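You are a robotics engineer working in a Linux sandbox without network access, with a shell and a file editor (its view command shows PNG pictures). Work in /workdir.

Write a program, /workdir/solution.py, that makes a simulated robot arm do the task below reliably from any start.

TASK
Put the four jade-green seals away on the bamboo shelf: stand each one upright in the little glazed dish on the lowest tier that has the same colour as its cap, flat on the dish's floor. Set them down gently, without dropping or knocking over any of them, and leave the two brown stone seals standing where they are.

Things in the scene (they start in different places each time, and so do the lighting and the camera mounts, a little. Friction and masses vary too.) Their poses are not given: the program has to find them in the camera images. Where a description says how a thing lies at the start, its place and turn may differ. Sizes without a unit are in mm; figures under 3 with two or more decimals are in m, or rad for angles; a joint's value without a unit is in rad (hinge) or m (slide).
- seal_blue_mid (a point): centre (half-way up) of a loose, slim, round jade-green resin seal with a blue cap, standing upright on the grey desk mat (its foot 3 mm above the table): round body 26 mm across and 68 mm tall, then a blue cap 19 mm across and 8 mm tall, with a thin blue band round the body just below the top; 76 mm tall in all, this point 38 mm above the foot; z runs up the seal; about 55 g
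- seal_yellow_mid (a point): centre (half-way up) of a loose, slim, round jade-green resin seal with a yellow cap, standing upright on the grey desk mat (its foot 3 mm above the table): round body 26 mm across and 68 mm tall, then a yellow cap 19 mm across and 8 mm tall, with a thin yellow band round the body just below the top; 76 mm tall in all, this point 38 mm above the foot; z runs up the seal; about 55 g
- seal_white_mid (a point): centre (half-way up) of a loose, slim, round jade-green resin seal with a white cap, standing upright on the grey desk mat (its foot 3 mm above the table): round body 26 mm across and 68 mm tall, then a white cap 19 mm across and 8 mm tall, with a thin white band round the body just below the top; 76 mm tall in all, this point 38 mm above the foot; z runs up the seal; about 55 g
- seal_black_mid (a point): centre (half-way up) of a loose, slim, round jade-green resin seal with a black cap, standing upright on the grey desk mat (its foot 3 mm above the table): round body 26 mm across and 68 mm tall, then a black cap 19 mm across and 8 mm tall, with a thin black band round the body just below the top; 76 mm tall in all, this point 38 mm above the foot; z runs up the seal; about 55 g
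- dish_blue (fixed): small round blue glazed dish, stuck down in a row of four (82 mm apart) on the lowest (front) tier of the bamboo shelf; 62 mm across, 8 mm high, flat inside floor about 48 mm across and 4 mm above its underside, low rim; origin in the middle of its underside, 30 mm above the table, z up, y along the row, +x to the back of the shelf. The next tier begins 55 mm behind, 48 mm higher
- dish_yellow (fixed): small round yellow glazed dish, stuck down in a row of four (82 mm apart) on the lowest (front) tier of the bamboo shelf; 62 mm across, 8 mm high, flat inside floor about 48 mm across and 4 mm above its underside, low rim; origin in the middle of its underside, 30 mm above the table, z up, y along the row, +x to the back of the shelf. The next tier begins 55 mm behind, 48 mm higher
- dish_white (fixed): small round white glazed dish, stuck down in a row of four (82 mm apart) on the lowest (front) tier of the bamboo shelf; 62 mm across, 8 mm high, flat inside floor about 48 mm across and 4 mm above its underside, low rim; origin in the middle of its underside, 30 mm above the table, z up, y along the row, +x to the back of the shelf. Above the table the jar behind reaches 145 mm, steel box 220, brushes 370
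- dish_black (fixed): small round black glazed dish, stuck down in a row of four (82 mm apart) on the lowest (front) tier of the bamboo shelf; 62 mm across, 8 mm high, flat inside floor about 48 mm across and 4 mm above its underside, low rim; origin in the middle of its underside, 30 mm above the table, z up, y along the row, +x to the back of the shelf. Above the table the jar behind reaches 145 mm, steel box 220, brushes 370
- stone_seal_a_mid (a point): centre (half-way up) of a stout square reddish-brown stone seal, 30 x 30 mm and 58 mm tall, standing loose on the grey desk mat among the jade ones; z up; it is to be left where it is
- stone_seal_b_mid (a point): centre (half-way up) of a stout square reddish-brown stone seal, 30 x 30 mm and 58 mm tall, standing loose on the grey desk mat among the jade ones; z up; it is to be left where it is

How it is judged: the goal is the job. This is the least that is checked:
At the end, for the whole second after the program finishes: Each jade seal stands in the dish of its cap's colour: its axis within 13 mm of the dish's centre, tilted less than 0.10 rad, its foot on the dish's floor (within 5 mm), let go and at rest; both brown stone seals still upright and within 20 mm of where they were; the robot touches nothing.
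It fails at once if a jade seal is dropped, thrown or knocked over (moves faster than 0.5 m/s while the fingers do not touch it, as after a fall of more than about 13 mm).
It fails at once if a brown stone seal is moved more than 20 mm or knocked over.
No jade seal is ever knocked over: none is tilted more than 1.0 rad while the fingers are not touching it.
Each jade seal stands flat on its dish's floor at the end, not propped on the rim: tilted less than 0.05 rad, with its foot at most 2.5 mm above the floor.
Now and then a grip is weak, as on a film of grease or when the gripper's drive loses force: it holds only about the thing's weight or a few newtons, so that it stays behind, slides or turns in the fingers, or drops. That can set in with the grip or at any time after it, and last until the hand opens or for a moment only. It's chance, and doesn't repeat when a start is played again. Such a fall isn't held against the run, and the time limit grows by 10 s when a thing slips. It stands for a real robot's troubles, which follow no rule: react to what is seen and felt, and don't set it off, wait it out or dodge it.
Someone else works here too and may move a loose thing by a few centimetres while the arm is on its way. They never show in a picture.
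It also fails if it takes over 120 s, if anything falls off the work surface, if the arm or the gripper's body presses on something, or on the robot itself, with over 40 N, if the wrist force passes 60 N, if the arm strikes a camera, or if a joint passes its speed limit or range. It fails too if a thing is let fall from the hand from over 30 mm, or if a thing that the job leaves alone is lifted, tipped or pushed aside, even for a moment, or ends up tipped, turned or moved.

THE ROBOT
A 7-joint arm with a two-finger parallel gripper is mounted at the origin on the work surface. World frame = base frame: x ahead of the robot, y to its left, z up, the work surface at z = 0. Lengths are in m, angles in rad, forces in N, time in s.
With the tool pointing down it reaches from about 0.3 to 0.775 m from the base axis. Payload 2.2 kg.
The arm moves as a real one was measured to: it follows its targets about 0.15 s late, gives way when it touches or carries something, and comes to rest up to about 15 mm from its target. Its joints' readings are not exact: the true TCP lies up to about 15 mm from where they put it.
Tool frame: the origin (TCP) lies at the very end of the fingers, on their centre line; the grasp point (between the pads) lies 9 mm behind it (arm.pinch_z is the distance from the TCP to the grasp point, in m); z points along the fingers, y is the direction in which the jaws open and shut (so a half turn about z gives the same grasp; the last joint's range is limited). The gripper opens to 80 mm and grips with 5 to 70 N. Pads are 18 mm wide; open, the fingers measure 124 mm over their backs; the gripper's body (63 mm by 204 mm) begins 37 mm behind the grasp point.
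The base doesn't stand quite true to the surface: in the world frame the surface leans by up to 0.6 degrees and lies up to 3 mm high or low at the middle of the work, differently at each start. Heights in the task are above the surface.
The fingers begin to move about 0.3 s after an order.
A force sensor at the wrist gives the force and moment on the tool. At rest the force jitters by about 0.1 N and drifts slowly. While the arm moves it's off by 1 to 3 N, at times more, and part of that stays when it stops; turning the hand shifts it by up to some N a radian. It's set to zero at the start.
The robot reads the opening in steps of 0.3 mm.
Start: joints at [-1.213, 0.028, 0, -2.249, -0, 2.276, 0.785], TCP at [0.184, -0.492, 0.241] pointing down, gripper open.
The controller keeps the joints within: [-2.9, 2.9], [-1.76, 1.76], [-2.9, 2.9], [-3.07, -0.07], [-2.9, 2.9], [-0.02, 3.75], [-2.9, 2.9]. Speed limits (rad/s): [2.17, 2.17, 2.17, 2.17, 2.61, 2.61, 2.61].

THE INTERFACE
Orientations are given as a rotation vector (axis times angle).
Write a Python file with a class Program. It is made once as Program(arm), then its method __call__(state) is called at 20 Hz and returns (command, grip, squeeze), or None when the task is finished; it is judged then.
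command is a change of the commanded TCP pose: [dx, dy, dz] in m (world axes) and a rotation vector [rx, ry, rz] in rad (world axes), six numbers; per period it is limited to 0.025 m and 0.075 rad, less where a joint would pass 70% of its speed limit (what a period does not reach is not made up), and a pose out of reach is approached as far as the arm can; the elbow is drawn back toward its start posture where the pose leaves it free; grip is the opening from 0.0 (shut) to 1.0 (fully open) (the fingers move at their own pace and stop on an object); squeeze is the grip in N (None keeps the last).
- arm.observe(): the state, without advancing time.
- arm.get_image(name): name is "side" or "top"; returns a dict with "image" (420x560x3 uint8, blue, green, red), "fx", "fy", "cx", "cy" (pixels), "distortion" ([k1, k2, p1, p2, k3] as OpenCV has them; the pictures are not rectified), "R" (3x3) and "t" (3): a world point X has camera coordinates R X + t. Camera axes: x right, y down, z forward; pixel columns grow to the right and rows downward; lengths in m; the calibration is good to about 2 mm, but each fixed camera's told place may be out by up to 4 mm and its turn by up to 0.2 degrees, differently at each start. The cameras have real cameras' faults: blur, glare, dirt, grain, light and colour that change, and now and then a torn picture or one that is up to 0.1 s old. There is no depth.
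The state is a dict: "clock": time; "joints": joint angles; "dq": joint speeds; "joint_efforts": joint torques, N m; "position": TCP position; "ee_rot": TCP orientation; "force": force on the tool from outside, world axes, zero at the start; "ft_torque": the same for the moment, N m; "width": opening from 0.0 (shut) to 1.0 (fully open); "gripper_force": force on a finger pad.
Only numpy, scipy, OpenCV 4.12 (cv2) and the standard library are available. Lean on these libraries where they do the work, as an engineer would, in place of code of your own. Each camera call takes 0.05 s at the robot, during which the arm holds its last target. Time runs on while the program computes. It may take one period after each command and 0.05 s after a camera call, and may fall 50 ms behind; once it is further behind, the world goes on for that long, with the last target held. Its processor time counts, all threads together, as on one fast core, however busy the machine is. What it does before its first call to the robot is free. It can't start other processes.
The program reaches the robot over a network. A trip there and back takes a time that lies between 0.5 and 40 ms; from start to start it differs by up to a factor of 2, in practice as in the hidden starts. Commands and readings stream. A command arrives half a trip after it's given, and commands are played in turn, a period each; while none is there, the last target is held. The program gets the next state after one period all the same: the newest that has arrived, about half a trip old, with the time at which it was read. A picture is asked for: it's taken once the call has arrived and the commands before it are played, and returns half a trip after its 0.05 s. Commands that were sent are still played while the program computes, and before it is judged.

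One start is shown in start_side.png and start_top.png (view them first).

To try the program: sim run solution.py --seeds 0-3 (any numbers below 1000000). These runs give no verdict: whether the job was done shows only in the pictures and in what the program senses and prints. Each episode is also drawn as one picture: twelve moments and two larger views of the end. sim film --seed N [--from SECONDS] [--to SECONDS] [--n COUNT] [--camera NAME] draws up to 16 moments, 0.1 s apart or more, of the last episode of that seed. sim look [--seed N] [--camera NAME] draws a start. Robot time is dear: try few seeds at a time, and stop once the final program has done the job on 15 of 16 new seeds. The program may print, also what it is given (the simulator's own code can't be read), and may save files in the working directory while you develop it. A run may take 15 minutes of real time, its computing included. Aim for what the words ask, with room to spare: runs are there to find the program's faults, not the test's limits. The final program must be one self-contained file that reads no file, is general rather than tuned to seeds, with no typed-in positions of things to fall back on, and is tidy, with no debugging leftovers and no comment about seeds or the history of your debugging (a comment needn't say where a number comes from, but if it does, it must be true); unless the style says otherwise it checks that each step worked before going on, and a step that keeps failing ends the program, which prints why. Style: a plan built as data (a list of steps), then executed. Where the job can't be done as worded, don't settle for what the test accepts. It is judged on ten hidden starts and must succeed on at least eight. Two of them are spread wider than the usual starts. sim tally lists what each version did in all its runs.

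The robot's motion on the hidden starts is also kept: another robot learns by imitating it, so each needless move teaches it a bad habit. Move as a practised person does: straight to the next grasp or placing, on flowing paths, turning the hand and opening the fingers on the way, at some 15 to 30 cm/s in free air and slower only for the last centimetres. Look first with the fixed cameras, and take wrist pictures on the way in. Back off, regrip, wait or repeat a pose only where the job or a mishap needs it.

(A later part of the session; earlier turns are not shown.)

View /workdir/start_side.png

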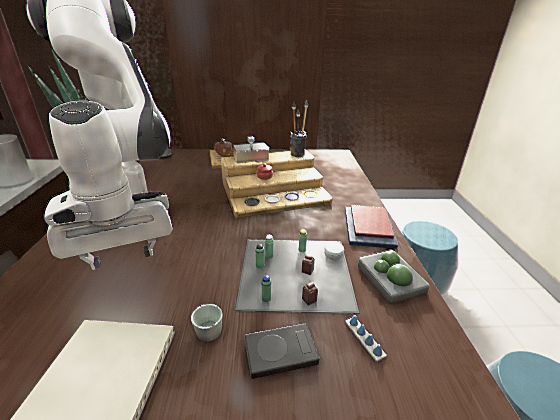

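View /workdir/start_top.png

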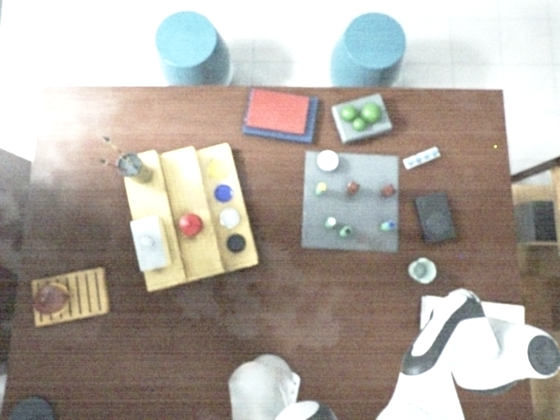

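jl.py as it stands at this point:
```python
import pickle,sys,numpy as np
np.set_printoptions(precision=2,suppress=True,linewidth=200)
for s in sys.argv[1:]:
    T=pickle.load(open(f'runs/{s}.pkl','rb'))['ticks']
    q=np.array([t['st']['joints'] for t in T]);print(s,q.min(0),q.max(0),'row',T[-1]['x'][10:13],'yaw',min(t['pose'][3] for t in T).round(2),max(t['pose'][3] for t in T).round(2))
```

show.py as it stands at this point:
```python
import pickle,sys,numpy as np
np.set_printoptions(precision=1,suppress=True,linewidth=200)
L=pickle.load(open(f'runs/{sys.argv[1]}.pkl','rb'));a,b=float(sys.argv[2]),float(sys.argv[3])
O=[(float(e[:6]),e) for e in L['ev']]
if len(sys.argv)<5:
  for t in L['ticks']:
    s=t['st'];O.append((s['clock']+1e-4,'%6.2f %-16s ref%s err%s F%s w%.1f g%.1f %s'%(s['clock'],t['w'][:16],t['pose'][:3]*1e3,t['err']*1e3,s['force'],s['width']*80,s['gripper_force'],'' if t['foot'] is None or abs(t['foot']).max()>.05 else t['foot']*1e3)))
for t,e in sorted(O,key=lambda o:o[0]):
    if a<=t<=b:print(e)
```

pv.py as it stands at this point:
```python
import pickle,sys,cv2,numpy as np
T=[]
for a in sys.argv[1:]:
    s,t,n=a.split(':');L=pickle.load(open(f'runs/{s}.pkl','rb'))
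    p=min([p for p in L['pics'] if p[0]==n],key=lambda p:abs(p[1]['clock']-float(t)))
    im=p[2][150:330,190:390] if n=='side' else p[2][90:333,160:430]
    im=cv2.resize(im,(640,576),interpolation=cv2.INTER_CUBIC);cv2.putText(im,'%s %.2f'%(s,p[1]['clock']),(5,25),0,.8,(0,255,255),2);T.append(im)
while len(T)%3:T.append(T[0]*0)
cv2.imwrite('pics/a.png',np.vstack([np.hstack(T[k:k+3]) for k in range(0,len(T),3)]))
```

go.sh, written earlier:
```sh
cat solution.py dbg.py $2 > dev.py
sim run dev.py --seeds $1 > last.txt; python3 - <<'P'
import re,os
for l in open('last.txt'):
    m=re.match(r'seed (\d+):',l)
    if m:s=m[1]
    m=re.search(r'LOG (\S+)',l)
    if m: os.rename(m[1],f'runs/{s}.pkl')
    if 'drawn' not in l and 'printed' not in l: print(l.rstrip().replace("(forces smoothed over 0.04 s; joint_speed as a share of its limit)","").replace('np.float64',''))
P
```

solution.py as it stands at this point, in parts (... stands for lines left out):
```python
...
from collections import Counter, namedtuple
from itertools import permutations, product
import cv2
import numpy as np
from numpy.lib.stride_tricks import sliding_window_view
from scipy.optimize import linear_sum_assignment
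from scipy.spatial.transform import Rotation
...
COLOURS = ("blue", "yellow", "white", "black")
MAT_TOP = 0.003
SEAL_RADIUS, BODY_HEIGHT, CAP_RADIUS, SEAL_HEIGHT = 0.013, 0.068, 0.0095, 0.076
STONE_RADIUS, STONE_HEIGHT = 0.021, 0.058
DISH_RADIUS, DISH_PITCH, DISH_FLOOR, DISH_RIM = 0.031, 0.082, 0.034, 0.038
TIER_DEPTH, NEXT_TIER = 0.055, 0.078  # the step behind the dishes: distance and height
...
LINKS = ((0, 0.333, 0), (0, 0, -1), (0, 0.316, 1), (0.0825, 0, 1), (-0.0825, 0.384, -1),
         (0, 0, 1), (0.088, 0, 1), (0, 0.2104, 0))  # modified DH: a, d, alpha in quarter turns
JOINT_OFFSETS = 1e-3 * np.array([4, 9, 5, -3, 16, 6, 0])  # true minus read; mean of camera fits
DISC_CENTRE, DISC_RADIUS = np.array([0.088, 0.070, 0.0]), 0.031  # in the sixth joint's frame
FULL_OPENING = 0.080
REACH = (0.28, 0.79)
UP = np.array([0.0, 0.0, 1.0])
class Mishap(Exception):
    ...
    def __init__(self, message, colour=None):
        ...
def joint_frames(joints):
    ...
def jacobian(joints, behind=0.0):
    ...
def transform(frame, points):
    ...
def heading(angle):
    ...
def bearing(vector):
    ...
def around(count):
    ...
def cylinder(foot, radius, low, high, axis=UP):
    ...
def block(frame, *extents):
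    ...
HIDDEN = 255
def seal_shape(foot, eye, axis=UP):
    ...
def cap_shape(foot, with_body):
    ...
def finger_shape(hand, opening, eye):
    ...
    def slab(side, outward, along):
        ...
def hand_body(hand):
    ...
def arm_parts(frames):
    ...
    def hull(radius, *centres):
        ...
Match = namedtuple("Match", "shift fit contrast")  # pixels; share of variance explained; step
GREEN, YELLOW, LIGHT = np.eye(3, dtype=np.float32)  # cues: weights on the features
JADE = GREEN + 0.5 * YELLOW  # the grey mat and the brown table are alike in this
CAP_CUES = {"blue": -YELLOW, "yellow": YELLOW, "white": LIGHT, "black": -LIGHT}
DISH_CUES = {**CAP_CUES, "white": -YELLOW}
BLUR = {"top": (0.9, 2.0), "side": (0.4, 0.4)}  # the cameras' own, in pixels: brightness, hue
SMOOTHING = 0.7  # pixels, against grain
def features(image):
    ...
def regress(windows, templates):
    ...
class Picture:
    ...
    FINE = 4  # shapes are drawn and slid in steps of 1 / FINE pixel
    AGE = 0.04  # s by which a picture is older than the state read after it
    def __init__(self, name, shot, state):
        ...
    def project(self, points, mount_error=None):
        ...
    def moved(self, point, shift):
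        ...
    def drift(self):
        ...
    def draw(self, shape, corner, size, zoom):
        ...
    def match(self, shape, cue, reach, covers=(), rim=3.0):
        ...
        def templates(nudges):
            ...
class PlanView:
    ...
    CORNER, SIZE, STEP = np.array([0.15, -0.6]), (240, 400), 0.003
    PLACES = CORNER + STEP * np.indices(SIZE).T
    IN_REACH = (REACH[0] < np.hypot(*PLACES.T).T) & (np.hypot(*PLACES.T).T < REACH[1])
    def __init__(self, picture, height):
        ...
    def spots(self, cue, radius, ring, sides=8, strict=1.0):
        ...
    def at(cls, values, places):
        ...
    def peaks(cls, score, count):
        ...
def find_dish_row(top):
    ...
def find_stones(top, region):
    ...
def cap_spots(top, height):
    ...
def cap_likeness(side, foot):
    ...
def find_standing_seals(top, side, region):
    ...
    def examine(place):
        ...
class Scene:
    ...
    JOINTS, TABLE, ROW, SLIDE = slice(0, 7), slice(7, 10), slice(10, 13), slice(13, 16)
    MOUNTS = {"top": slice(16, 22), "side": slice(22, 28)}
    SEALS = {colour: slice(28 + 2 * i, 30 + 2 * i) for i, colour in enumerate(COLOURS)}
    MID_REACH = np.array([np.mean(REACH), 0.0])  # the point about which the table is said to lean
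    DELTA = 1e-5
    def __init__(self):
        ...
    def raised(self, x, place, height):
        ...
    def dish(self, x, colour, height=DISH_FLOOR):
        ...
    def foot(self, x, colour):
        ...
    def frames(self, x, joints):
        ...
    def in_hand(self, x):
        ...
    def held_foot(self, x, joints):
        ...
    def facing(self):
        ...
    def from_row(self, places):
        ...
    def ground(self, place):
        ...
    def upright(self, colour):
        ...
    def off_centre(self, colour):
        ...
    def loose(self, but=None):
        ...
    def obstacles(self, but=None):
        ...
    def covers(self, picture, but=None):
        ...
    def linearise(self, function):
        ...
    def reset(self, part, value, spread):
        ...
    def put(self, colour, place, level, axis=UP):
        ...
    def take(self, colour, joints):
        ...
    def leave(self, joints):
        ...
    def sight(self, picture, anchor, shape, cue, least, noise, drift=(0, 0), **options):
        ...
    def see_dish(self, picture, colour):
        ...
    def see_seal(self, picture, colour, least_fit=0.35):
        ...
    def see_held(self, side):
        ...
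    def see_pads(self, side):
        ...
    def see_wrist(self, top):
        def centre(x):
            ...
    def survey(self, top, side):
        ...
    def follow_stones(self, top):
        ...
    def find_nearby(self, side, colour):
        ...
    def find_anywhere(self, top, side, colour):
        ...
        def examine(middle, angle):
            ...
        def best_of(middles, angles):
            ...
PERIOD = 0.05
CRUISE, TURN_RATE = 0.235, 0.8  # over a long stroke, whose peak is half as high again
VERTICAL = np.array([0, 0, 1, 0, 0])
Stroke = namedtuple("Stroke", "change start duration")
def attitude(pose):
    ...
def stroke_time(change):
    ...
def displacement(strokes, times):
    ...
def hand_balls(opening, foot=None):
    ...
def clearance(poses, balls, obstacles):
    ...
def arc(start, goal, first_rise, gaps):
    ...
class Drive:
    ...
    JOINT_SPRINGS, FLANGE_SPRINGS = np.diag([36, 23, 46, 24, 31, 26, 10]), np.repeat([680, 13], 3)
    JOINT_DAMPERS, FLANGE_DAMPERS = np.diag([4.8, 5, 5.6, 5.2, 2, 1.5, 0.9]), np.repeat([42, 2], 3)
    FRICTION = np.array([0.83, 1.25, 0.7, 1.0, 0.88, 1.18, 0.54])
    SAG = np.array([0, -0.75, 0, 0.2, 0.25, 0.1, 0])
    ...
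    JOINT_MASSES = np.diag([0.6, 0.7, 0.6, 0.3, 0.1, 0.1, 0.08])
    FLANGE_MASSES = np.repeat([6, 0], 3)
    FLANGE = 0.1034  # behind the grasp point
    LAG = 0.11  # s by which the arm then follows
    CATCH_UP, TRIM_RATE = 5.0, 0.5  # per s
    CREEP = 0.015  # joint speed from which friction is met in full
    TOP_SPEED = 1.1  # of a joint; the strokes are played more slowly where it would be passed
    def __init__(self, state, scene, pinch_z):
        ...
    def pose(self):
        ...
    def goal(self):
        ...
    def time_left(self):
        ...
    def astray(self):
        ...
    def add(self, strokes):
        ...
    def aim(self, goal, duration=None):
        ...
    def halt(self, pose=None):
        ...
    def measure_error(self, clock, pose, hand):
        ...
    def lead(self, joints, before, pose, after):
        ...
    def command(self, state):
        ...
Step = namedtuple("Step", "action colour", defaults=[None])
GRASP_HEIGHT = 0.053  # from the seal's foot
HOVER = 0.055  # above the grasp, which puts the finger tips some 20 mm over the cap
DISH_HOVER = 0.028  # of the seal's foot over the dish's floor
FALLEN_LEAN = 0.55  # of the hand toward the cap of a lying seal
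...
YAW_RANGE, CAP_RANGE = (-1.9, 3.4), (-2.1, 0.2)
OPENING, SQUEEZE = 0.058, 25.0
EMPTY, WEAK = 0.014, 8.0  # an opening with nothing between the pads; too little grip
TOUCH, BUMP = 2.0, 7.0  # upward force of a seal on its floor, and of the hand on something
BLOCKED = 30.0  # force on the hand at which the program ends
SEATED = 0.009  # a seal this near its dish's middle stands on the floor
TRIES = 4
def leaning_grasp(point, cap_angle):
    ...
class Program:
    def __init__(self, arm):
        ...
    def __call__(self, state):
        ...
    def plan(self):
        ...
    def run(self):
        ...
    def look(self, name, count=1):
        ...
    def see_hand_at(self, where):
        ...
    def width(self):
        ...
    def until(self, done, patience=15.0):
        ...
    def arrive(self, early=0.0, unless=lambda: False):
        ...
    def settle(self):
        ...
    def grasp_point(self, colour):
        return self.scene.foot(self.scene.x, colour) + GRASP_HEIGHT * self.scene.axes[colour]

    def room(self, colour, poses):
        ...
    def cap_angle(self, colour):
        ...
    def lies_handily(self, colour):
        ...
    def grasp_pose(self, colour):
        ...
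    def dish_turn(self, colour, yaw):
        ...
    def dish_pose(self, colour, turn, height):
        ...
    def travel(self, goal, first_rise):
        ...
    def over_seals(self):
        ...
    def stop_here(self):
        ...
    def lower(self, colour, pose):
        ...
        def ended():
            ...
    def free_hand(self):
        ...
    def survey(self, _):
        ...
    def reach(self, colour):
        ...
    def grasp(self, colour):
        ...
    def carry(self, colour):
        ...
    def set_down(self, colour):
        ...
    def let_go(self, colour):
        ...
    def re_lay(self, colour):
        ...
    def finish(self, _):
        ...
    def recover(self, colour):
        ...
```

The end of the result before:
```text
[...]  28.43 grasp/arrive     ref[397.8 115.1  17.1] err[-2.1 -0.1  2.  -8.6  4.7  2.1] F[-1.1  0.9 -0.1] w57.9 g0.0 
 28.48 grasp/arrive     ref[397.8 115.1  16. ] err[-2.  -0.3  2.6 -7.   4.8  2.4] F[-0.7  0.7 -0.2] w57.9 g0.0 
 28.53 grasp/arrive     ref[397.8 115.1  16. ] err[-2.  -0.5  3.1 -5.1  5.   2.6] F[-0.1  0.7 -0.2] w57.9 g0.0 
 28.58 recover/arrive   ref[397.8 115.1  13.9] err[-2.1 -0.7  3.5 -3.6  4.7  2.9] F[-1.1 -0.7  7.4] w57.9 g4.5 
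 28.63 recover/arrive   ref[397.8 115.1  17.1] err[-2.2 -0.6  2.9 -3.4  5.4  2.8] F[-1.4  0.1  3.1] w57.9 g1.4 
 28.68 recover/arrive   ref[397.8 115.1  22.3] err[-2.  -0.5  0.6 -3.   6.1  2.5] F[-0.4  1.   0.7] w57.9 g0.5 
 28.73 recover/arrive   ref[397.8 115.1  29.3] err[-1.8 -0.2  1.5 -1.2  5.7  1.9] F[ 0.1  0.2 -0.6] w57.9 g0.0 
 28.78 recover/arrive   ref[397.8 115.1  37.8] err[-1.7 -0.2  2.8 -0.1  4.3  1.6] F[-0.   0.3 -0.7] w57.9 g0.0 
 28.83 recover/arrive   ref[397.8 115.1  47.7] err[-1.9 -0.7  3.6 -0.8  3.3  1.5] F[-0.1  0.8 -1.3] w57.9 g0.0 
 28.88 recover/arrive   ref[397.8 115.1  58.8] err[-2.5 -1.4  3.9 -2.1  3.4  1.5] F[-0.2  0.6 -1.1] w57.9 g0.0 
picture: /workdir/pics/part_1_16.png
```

```bash
cd /workdir && python3 - <<'E'
exec(open('ed.py').read())
rep('''        return self.scene.foot(self.scene.x, colour) + GRASP_HEIGHT * self.scene.axes[colour]
''','''        """On the seal's axis, or for a lying seal just above it, to keep the tips off the table."""
        scene = self.scene
        point = scene.foot(scene.x, colour) + GRASP_HEIGHT * scene.axes[colour]
        return point if scene.upright(colour) else point + 0.003 * UP
''')
save()
E
(echo "FAULTS={'c1':('drop',1.0),'c3':('stay',0.0),'c5':('drop',1.55)}"; cat inj.py) > x.py; sh go.sh 17-18 x.py; python3 jl.py 17 18; ls pics | grep -E '_1[78]'
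```

```text
seed 17: ran (58.84 s, 0.61 s of it while the program computed)
  peaks : {'wrist_N': 7.92, 'joint_speed': 0.53}
    3.8 INJECT white ('drop', 1.0)
    5.6 s, carry: the white seal slipped out of the hand
    33.3 INJECT black ('stay', 0.0)
    34.5 s, carry: the black seal slipped out of the hand
    45.6 INJECT blue ('drop', 1.55)
    All four seals stand in their dishes.
    LOG runs/r0.34819.pkl off mm {'yellow': (1.7), 'black': (0.8), 'blue': (2.9), 'white': (5.7)}
seed 18: ran (62.53 s, 1.29 s of it while the program computed)
  peaks : {'wrist_N': 2.78, 'joint_speed': 0.33}
    3.7 INJECT white ('drop', 1.0)
    5.5 s, carry: the white seal slipped out of the hand
    18.0 s, grasp: the fingers missed the white seal
    32.2 s, grasp: the fingers missed the white seal
    46.2 s, grasp: the fingers missed the white seal
    60.3 s, grasp: the fingers missed the white seal
    Giving up, as that step has failed 4 times.
    LOG runs/r0.32163.pkl off mm {'black': (458.9), 'blue': (395.8), 'white': (266.0), 'yellow': (499.4)}
2 run
17 [-1.21 -0.64 -0.52 -2.87 -0.28  1.99 -1.54] [ 0.44  0.68  0.44 -1.71  1.19  3.08  2.57] row [0.48 0.27 0.38] yaw -1.21 1.62
18 [-1.21 -0.53 -0.42 -2.82 -0.14  1.81 -1.97] [ 0.15  0.51  0.22 -1.94  0.46  2.66  2.26] row [0.55 0.19 0.26] yaw -1.31 2.66
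film_59_17.png
film_59_18.png
```

View /workdir/pics/film_59_18.png

View /workdir/pics/film_59_17.png

```bash
cd /workdir && python3 show.py 18 5 70 e | grep -v follow; python3 show.py 18 17 18.1 | awk 'NR%3==0';python3 show.py 17 47.2 49.5; python3 pv.py 18:10:top 18:10:side 18:25:top 18:25:side 18:39:top 18:39:side
```

View /workdir/pics/a.png

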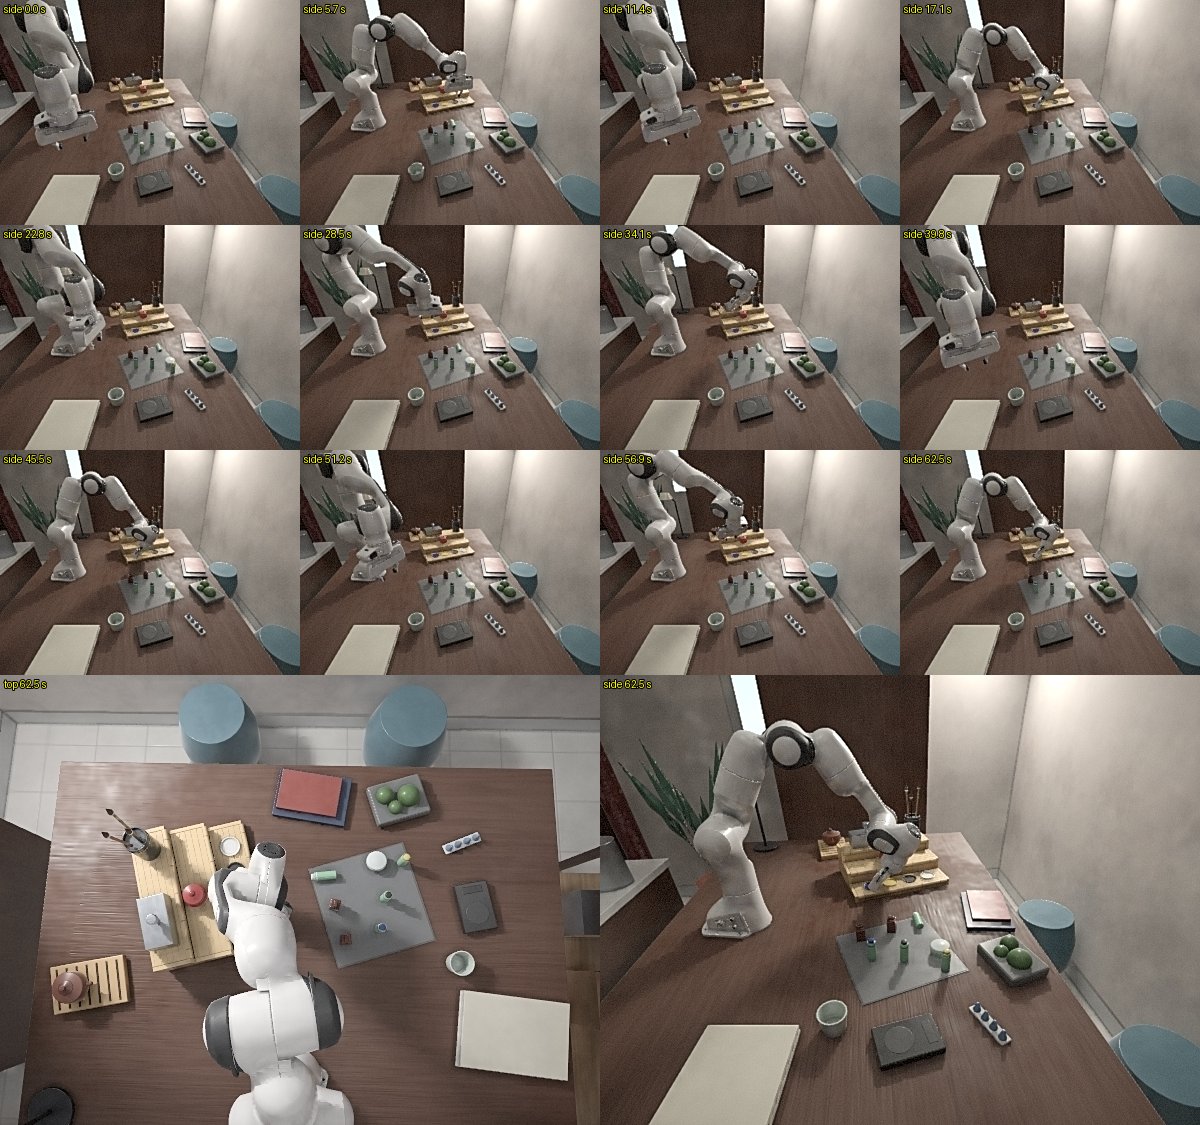

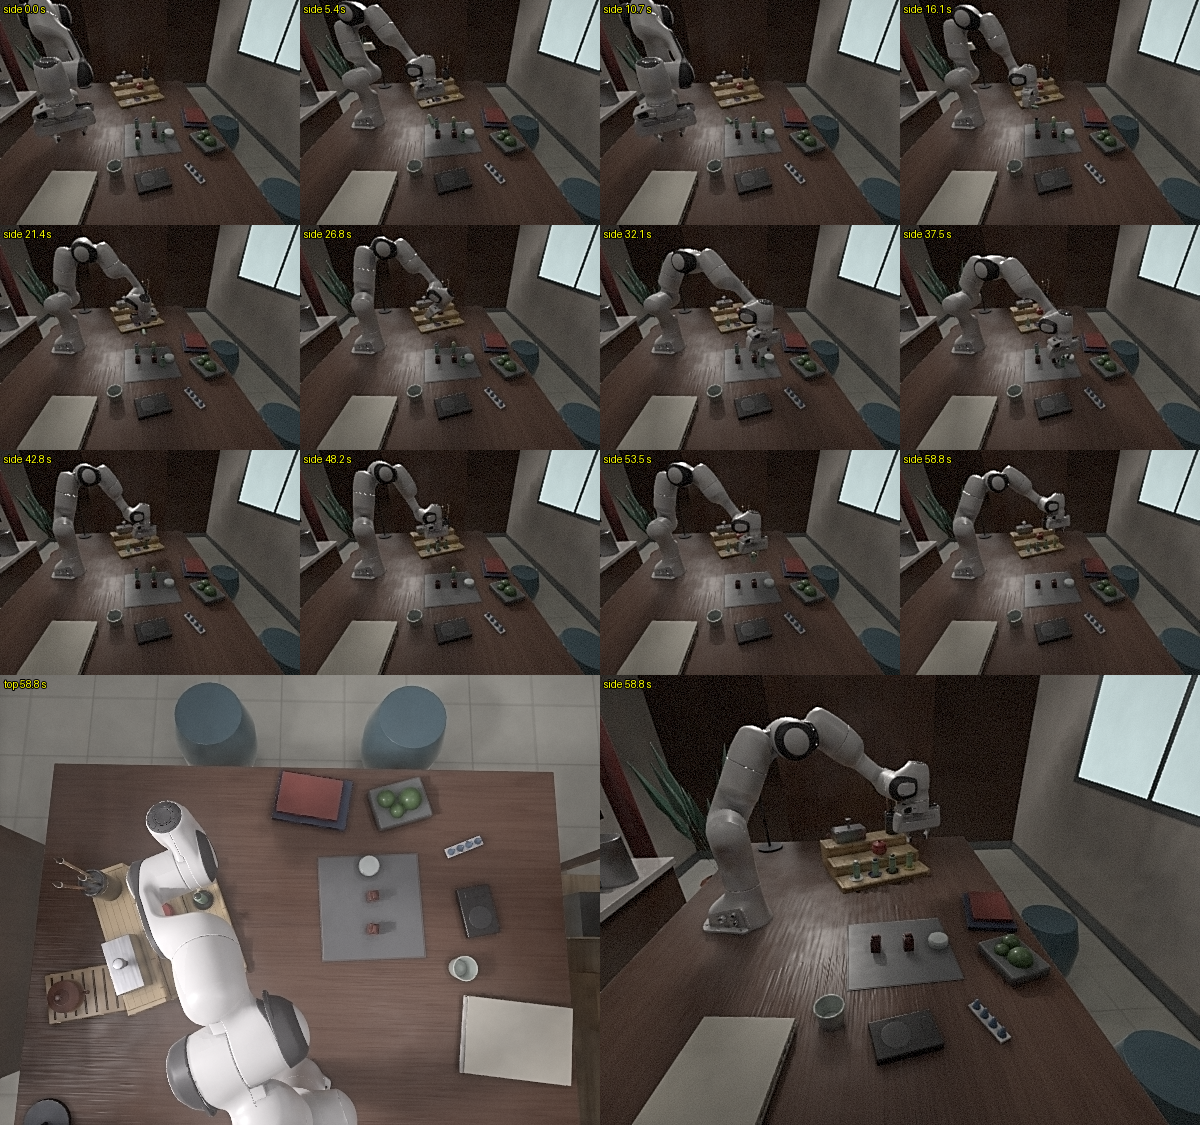

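```text
  6.59 side find_nearby white 19.12 -0.12 f0.16 c0.01 24ms
 10.22 top see_seal white -6.38  0.62 f0.75 c0.17 24ms drift -0.08 -0.20
 10.53 side see_seal white  0.12  0.12 f0.61 c0.17 19ms drift -0.03 0.01
 10.53 side see_seal black  0.12 -0.38 f0.92 c0.26 16ms drift -0.03 0.01
 10.53 side see_seal blue  0.12 -0.38 f0.90 c0.27 20ms drift -0.03 0.01
 10.53 side see_seal yellow -0.12  0.12 f0.77 c0.22 16ms drift -0.03 0.01
 24.57 top see_seal white -6.88  0.88 f0.76 c0.18 27ms drift -0.00 -0.02
 24.88 side see_seal white -0.12  0.12 f0.60 c0.18 23ms drift 0.01 -0.01
 24.88 side see_seal black -0.12 -0.12 f0.92 c0.27 16ms drift 0.01 -0.01
 24.88 side see_seal blue -0.12 -0.12 f0.90 c0.27 20ms drift 0.01 -0.01
 24.88 side see_seal yellow -0.12  0.12 f0.77 c0.22 21ms drift 0.01 -0.01
 38.70 top see_seal white -7.12  1.38 f0.76 c0.18 20ms drift 0.03 -0.01
 39.00 side see_seal white None REJ 12ms drift 0.01 -0.00
 39.00 side see_seal black  0.12 -0.12 f0.92 c0.26 20ms drift 0.01 -0.00
 39.00 side see_seal blue  0.12 -0.12 f0.90 c0.27 19ms drift 0.01 -0.00
 39.00 side see_seal yellow  0.12 -0.12 f0.76 c0.22 16ms drift 0.01 -0.00
 52.55 top see_seal white -5.38  0.62 f0.75 c0.17 24ms drift -0.02 0.02
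 52.84 side see_seal white  0.62  0.38 f0.64 c0.17 20ms drift -0.02 0.01
 52.84 side see_seal black -0.12 -0.12 f0.92 c0.26 20ms drift -0.02 0.01
 52.84 side see_seal blue -0.12 -0.12 f0.89 c0.27 16ms drift -0.02 0.01
 52.84 side see_seal yellow  0.12 -0.12 f0.76 c0.21 19ms drift -0.02 0.01
 17.14 grasp/until      ref[454.2 133.4  50.5] err[-1.  -0.5  1.2 -2.1 -0.8  0.9] F[ 0.4  0.1 -0. ] w52.5 g0.0 
 17.29 grasp/until      ref[454.2 133.4  50.5] err[-0.5 -0.3  1.1 -2.7 -1.3 -0.2] F[ 0.4  0.  -0.1] w38.2 g0.0 
 17.44 grasp/until      ref[454.2 133.4  50.5] err[-0.4 -0.1  1.  -2.2 -1.1 -2.9] F[ 0.4 -0.2 -0.1] w23.5 g0.0 
 17.59 grasp/until      ref[454.2 133.4  50.5] err[-0.3 -0.7  0.9 -2.2 -2.3  0.3] F[0.3 0.4 0. ] w8.6 g0.0 
 17.74 grasp/until      ref[454.2 133.4  50.5] err[-0.4 -0.8  0.7 -3.5 -2.8  1.3] F[0.3 0.1 0.1] w0.3 g0.0 
 17.89 grasp/until      ref[454.2 133.4  50.5] err[-0.4  0.5  0.8 -1.1 -2.  -3.9] F[ 0.5 -0.1 -0.1] w0.3 g0.0 
 18.04 recover/free_han ref[454.2 133.4  50.5] err[-0.3 -0.2  0.7 -1.5 -2.7 -2.9] F[ 0.6 -0.1  0.1] w0.3 g0.0 
 47.20 carry            ref[437.1 197.5 126.8] err[ 0.9  2.2  0.9 -1.8 -8.2 -2.5] F[ 0.1  0.5 -0.5] w24.8 g25.0 
 47.25 carry            ref[437.3 208.9 125.3] err[ 0.6  2.1  1.1 -1.9 -6.4 -2.3] F[-0.5  1.7 -1.3] w24.8 g25.0 
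 47.30 carry            ref[437.5 219.4 123.7] err[ 0.3  2.1  1.2 -1.5 -4.5 -1.9] F[-0.   1.4 -0.7] w24.8 g25.0 
 47.35 carry            ref[437.7 228.8 122.1] err[-0.   2.2  1.4 -1.  -2.8 -1.3] F[ 0.   1.  -1.1] w24.8 g25.0 
 47.40 carry            ref[437.9 237.2 120.5] err[-0.3  2.1  1.5 -1.2 -1.5 -0.7] F[-0.1  0.   0.1] w24.8 g25.0 [ -0.6 -43.3  34.9]
 47.45 carry            ref[438.  244.3 119. ] err[-0.4  1.8  1.6 -1.9 -0.7 -0.3] F[-0.3  1.5  0.2] w24.8 g25.0 [ -0.2 -33.4  33.2]
 47.50 carry            ref[438.1 250.1 117.7] err[-0.3  1.6  1.7 -1.9 -1.6 -0.2] F[ 0.1  0.5 -0.9] w24.8 g25.0 [ -0.2 -24.6  31.4]
 47.55 carry            ref[438.2 254.4 116.7] err[ 0.1  1.5  1.9 -0.8 -4.  -0.1] F[-0.1  0.6 -0.4] w26.7 g0.0 [ -0.6 -17.2  29.8]
 47.60 carry            ref[438.2 257.3 116. ] err[ 0.3  1.1  1.8  0.3 -6.2 -0.2] F[0.1 1.  0.1] w28.9 g0.0 [ -0.8 -10.8  28.6]
 47.65 carry            ref[438.3 258.6 115.6] err[ 0.5  0.6  1.6  1.2 -7.7 -0.2] F[0.2 1.2 0.1] w29.6 g0.0 [-1.  -5.7 27.7]
 47.77 side see_held  None REJ 13ms drift 0.01 -0.03
 47.94 side see_held  -0.12  2.88 f0.85 c0.33 20ms drift 0.07 0.03
 47.94 set_down/lower   ref[438.3 258.6 115.8] err[-0.7  1.3  1.5  4.7 -5.   2.5] F[-0.5  0.1  2.3] w16.9 g24.5 [-0.1 -1.5  1.5]
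 47.99 set_down/lower   ref[438.3 258.6 116.3] err[-1.   1.5  1.5  4.8 -4.7  3. ] F[-0.1  0.3  1.7] w16.9 g24.5 [ 0.2 -1.7  1.6]
 48.04 set_down/lower   ref[438.4 258.5 116.9] err[-1.   1.6  1.5  4.8 -4.7  3. ] F[-0.2  0.3  1.5] w16.9 g24.5 [ 0.2 -1.7  1.6]
 48.09 set_down/lower   ref[438.4 258.5 117.7] err[-1.   1.2  1.8  4.2 -3.8  2.6] F[ 0.4  0.4 -0.1] w16.5 g24.4 [ 0.3 -1.4  1.7]
 48.14 set_down/lower   ref[438.5 258.5 118.6] err[-0.9  0.9  2.1  3.8 -3.3  2.1] F[ 0.2  0.3 -0.3] w16.5 g24.4 [ 0.3 -1.   2.1]
 48.19 set_down/lower   ref[438.6 258.4 119.3] err[-0.9  0.4  2.1  2.4 -2.6  2.8] F[ 0.2  0.5 -0.2] w16.5 g24.4 [ 0.4 -0.4  2.8]
 48.24 set_down/lower   ref[438.6 258.4 119.6] err[-1.  -0.   2.   0.4 -1.8  3.1] F[ 0.3  0.4 -0.5] w16.5 g24.4 [0.6 0.1 3.7]
 48.29 set_down/lower   ref[438.7 258.4 119.6] err[-0.9 -0.1  1.7 -1.3 -1.6  2.7] F[-0.1  0.3 -0. ] w16.5 g24.4 [0.7 0.3 4.7]
 48.34 set_down/lower   ref[438.7 258.4 119.1] err[-0.6  0.   1.4 -1.5 -2.7  2.2] F[-0.2  0.4 -0.1] w16.5 g24.4 [0.3 0.1 5.4]
 48.39 set_down/lower   ref[438.7 258.4 118.2] err[-0.3  0.1  1.1 -1.2 -3.   1.6] F[0.1 0.3 0.1] w16.5 g24.4 [ 0.  -0.   5.8]
 48.44 set_down/lower   ref[438.7 258.4 117.3] err[ 0.1 -0.   0.7 -0.8 -3.1  1. ] F[ 0.2  0.4 -0.1] w16.5 g24.4 [-0.3  0.1  5.8]
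 48.49 set_down/lower   ref[438.7 258.4 116.3] err[ 0.5  0.1  0.3  0.4 -3.5  0.4] F[-0.2  0.3 -0.3] w16.5 g24.4 [-0.8 -0.1  5.4]
 48.54 set_down/lower   ref[438.7 258.4 115.2] err[ 0.7  0.2 -0.1  1.7 -3.1 -0.3] F[-0.2  0.2 -0.2] w16.5 g24.4 [-0.9 -0.3  4.9]
 48.59 set_down/lower   ref[438.7 258.4 114. ] err[ 0.4 -0.  -0.4  1.9 -1.3 -0.7] F[0.2 0.6 0.3] w16.5 g24.4 [-0.5 -0.1  4.2]
 48.64 set_down/lower   ref[438.7 258.4 112.8] err[ 0.1 -0.2 -0.3  1.6  0.7 -0.5] F[ 0.3  0.4 -0. ] w16.5 g24.4 [-0.1  0.1  3. ]
 48.69 set_down/lower   ref[438.7 258.4 111.6] err[-0.  -0.4  0.1  1.2  1.9 -0.6] F[-1.9 -0.7  6.8] w16.5 g24.6 [0.2 0.3 1.4]
 48.74 set_down/lower   ref[438.7 258.4 110.4] err[-0.7 -0.9 -0.9 -0.6  5.4 -0.9] F[-0.8  0.1  4.2] w16.9 g24.8 [1.2 1.  1.3]
 48.79 set_down/lower   ref[438.7 258.4 109.2] err[-0.9 -1.1 -2.1 -0.9  6.6 -1.1] F[-1.3 -0.   5.6] w16.9 g24.8 [1.4 1.2 1.2]
 48.84 let_go           ref[438.7 258.4 113.9] err[-1.  -1.2 -3.3 -1.3  7.1 -1.1] F[-1.4  0.   6.4] w16.9 g24.9 [1.6 1.3 1.2]
 48.96 top see_wrist  -0.12 -0.12 f0.84 c0.63 12ms drift -0.01 0.00
 48.96 top follow_stones  -0.12  0.12 f0.92 c0.33 12ms
 48.96 top follow_stones  -0.12 -0.12 f0.92 c0.34 12ms
 49.02 let_go/until     ref[438.7 258.4 113.9] err[-1.3 -1.2 -0.  -1.8  7.7 -0.9] F[-1.2  0.   5.1] w16.9 g24.8 
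 49.02 side see_seal yellow  0.12  0.12 f0.68 c0.34 15ms drift -0.00 0.01
 49.07 let_go/until     ref[438.7 258.4 113.9] err[-1.3 -1.2 -0.  -1.7  7.7 -0.9] F[-1.2 -0.1  5.1] w16.9 g24.8 
 49.12 let_go/until     ref[438.7 258.4 113.9] err[-1.3 -1.2 -0.  -1.7  7.7 -0.9] F[-1.2  0.1  5.1] w16.9 g24.8 
 49.17 let_go/until     ref[438.7 258.4 113.9] err[-1.3 -1.2 -0.  -1.7  7.8 -0.8] F[-0.9  0.1  4.2] w17.2 g5.2 
 49.22 let_go/until     ref[438.7 258.4 113.9] err[-1.3 -1.1  0.  -1.4  7.9 -0.7] F[-0.2  0.2 -0.1] w20.0 g0.0 
 49.27 let_go/until     ref[438.7 258.4 113.9] err[-1.4 -0.8  0.  -0.9  8.1 -0.4] F[0.  0.3 0.4] w24.5 g0.0 
 49.32 let_go/until     ref[438.7 258.4 113.9] err[-1.5 -0.6  0.1 -0.4  8.3 -0.3] F[0.1 0.2 0.4] w28.9 g0.0 
 49.37 let_go/until     ref[438.7 258.4 113.9] err[-1.6 -0.5  0.1  0.1  8.5 -0.3] F[-0.1  0.1  0.3] w34.0 g0.0 
 49.42 let_go/until     ref[438.7 258.4 113.9] err[-1.6 -0.5  0.2  0.6  8.7 -0.4] F[0.1 0.4 0.3] w38.8 g0.0 
 49.47 reach/reach      ref[438.9 257.6 114.9] err[-1.6 -0.5  0.2  1.1  8.9 -0.6] F[0.2 0.4 0.4] w43.9 g0.0
```

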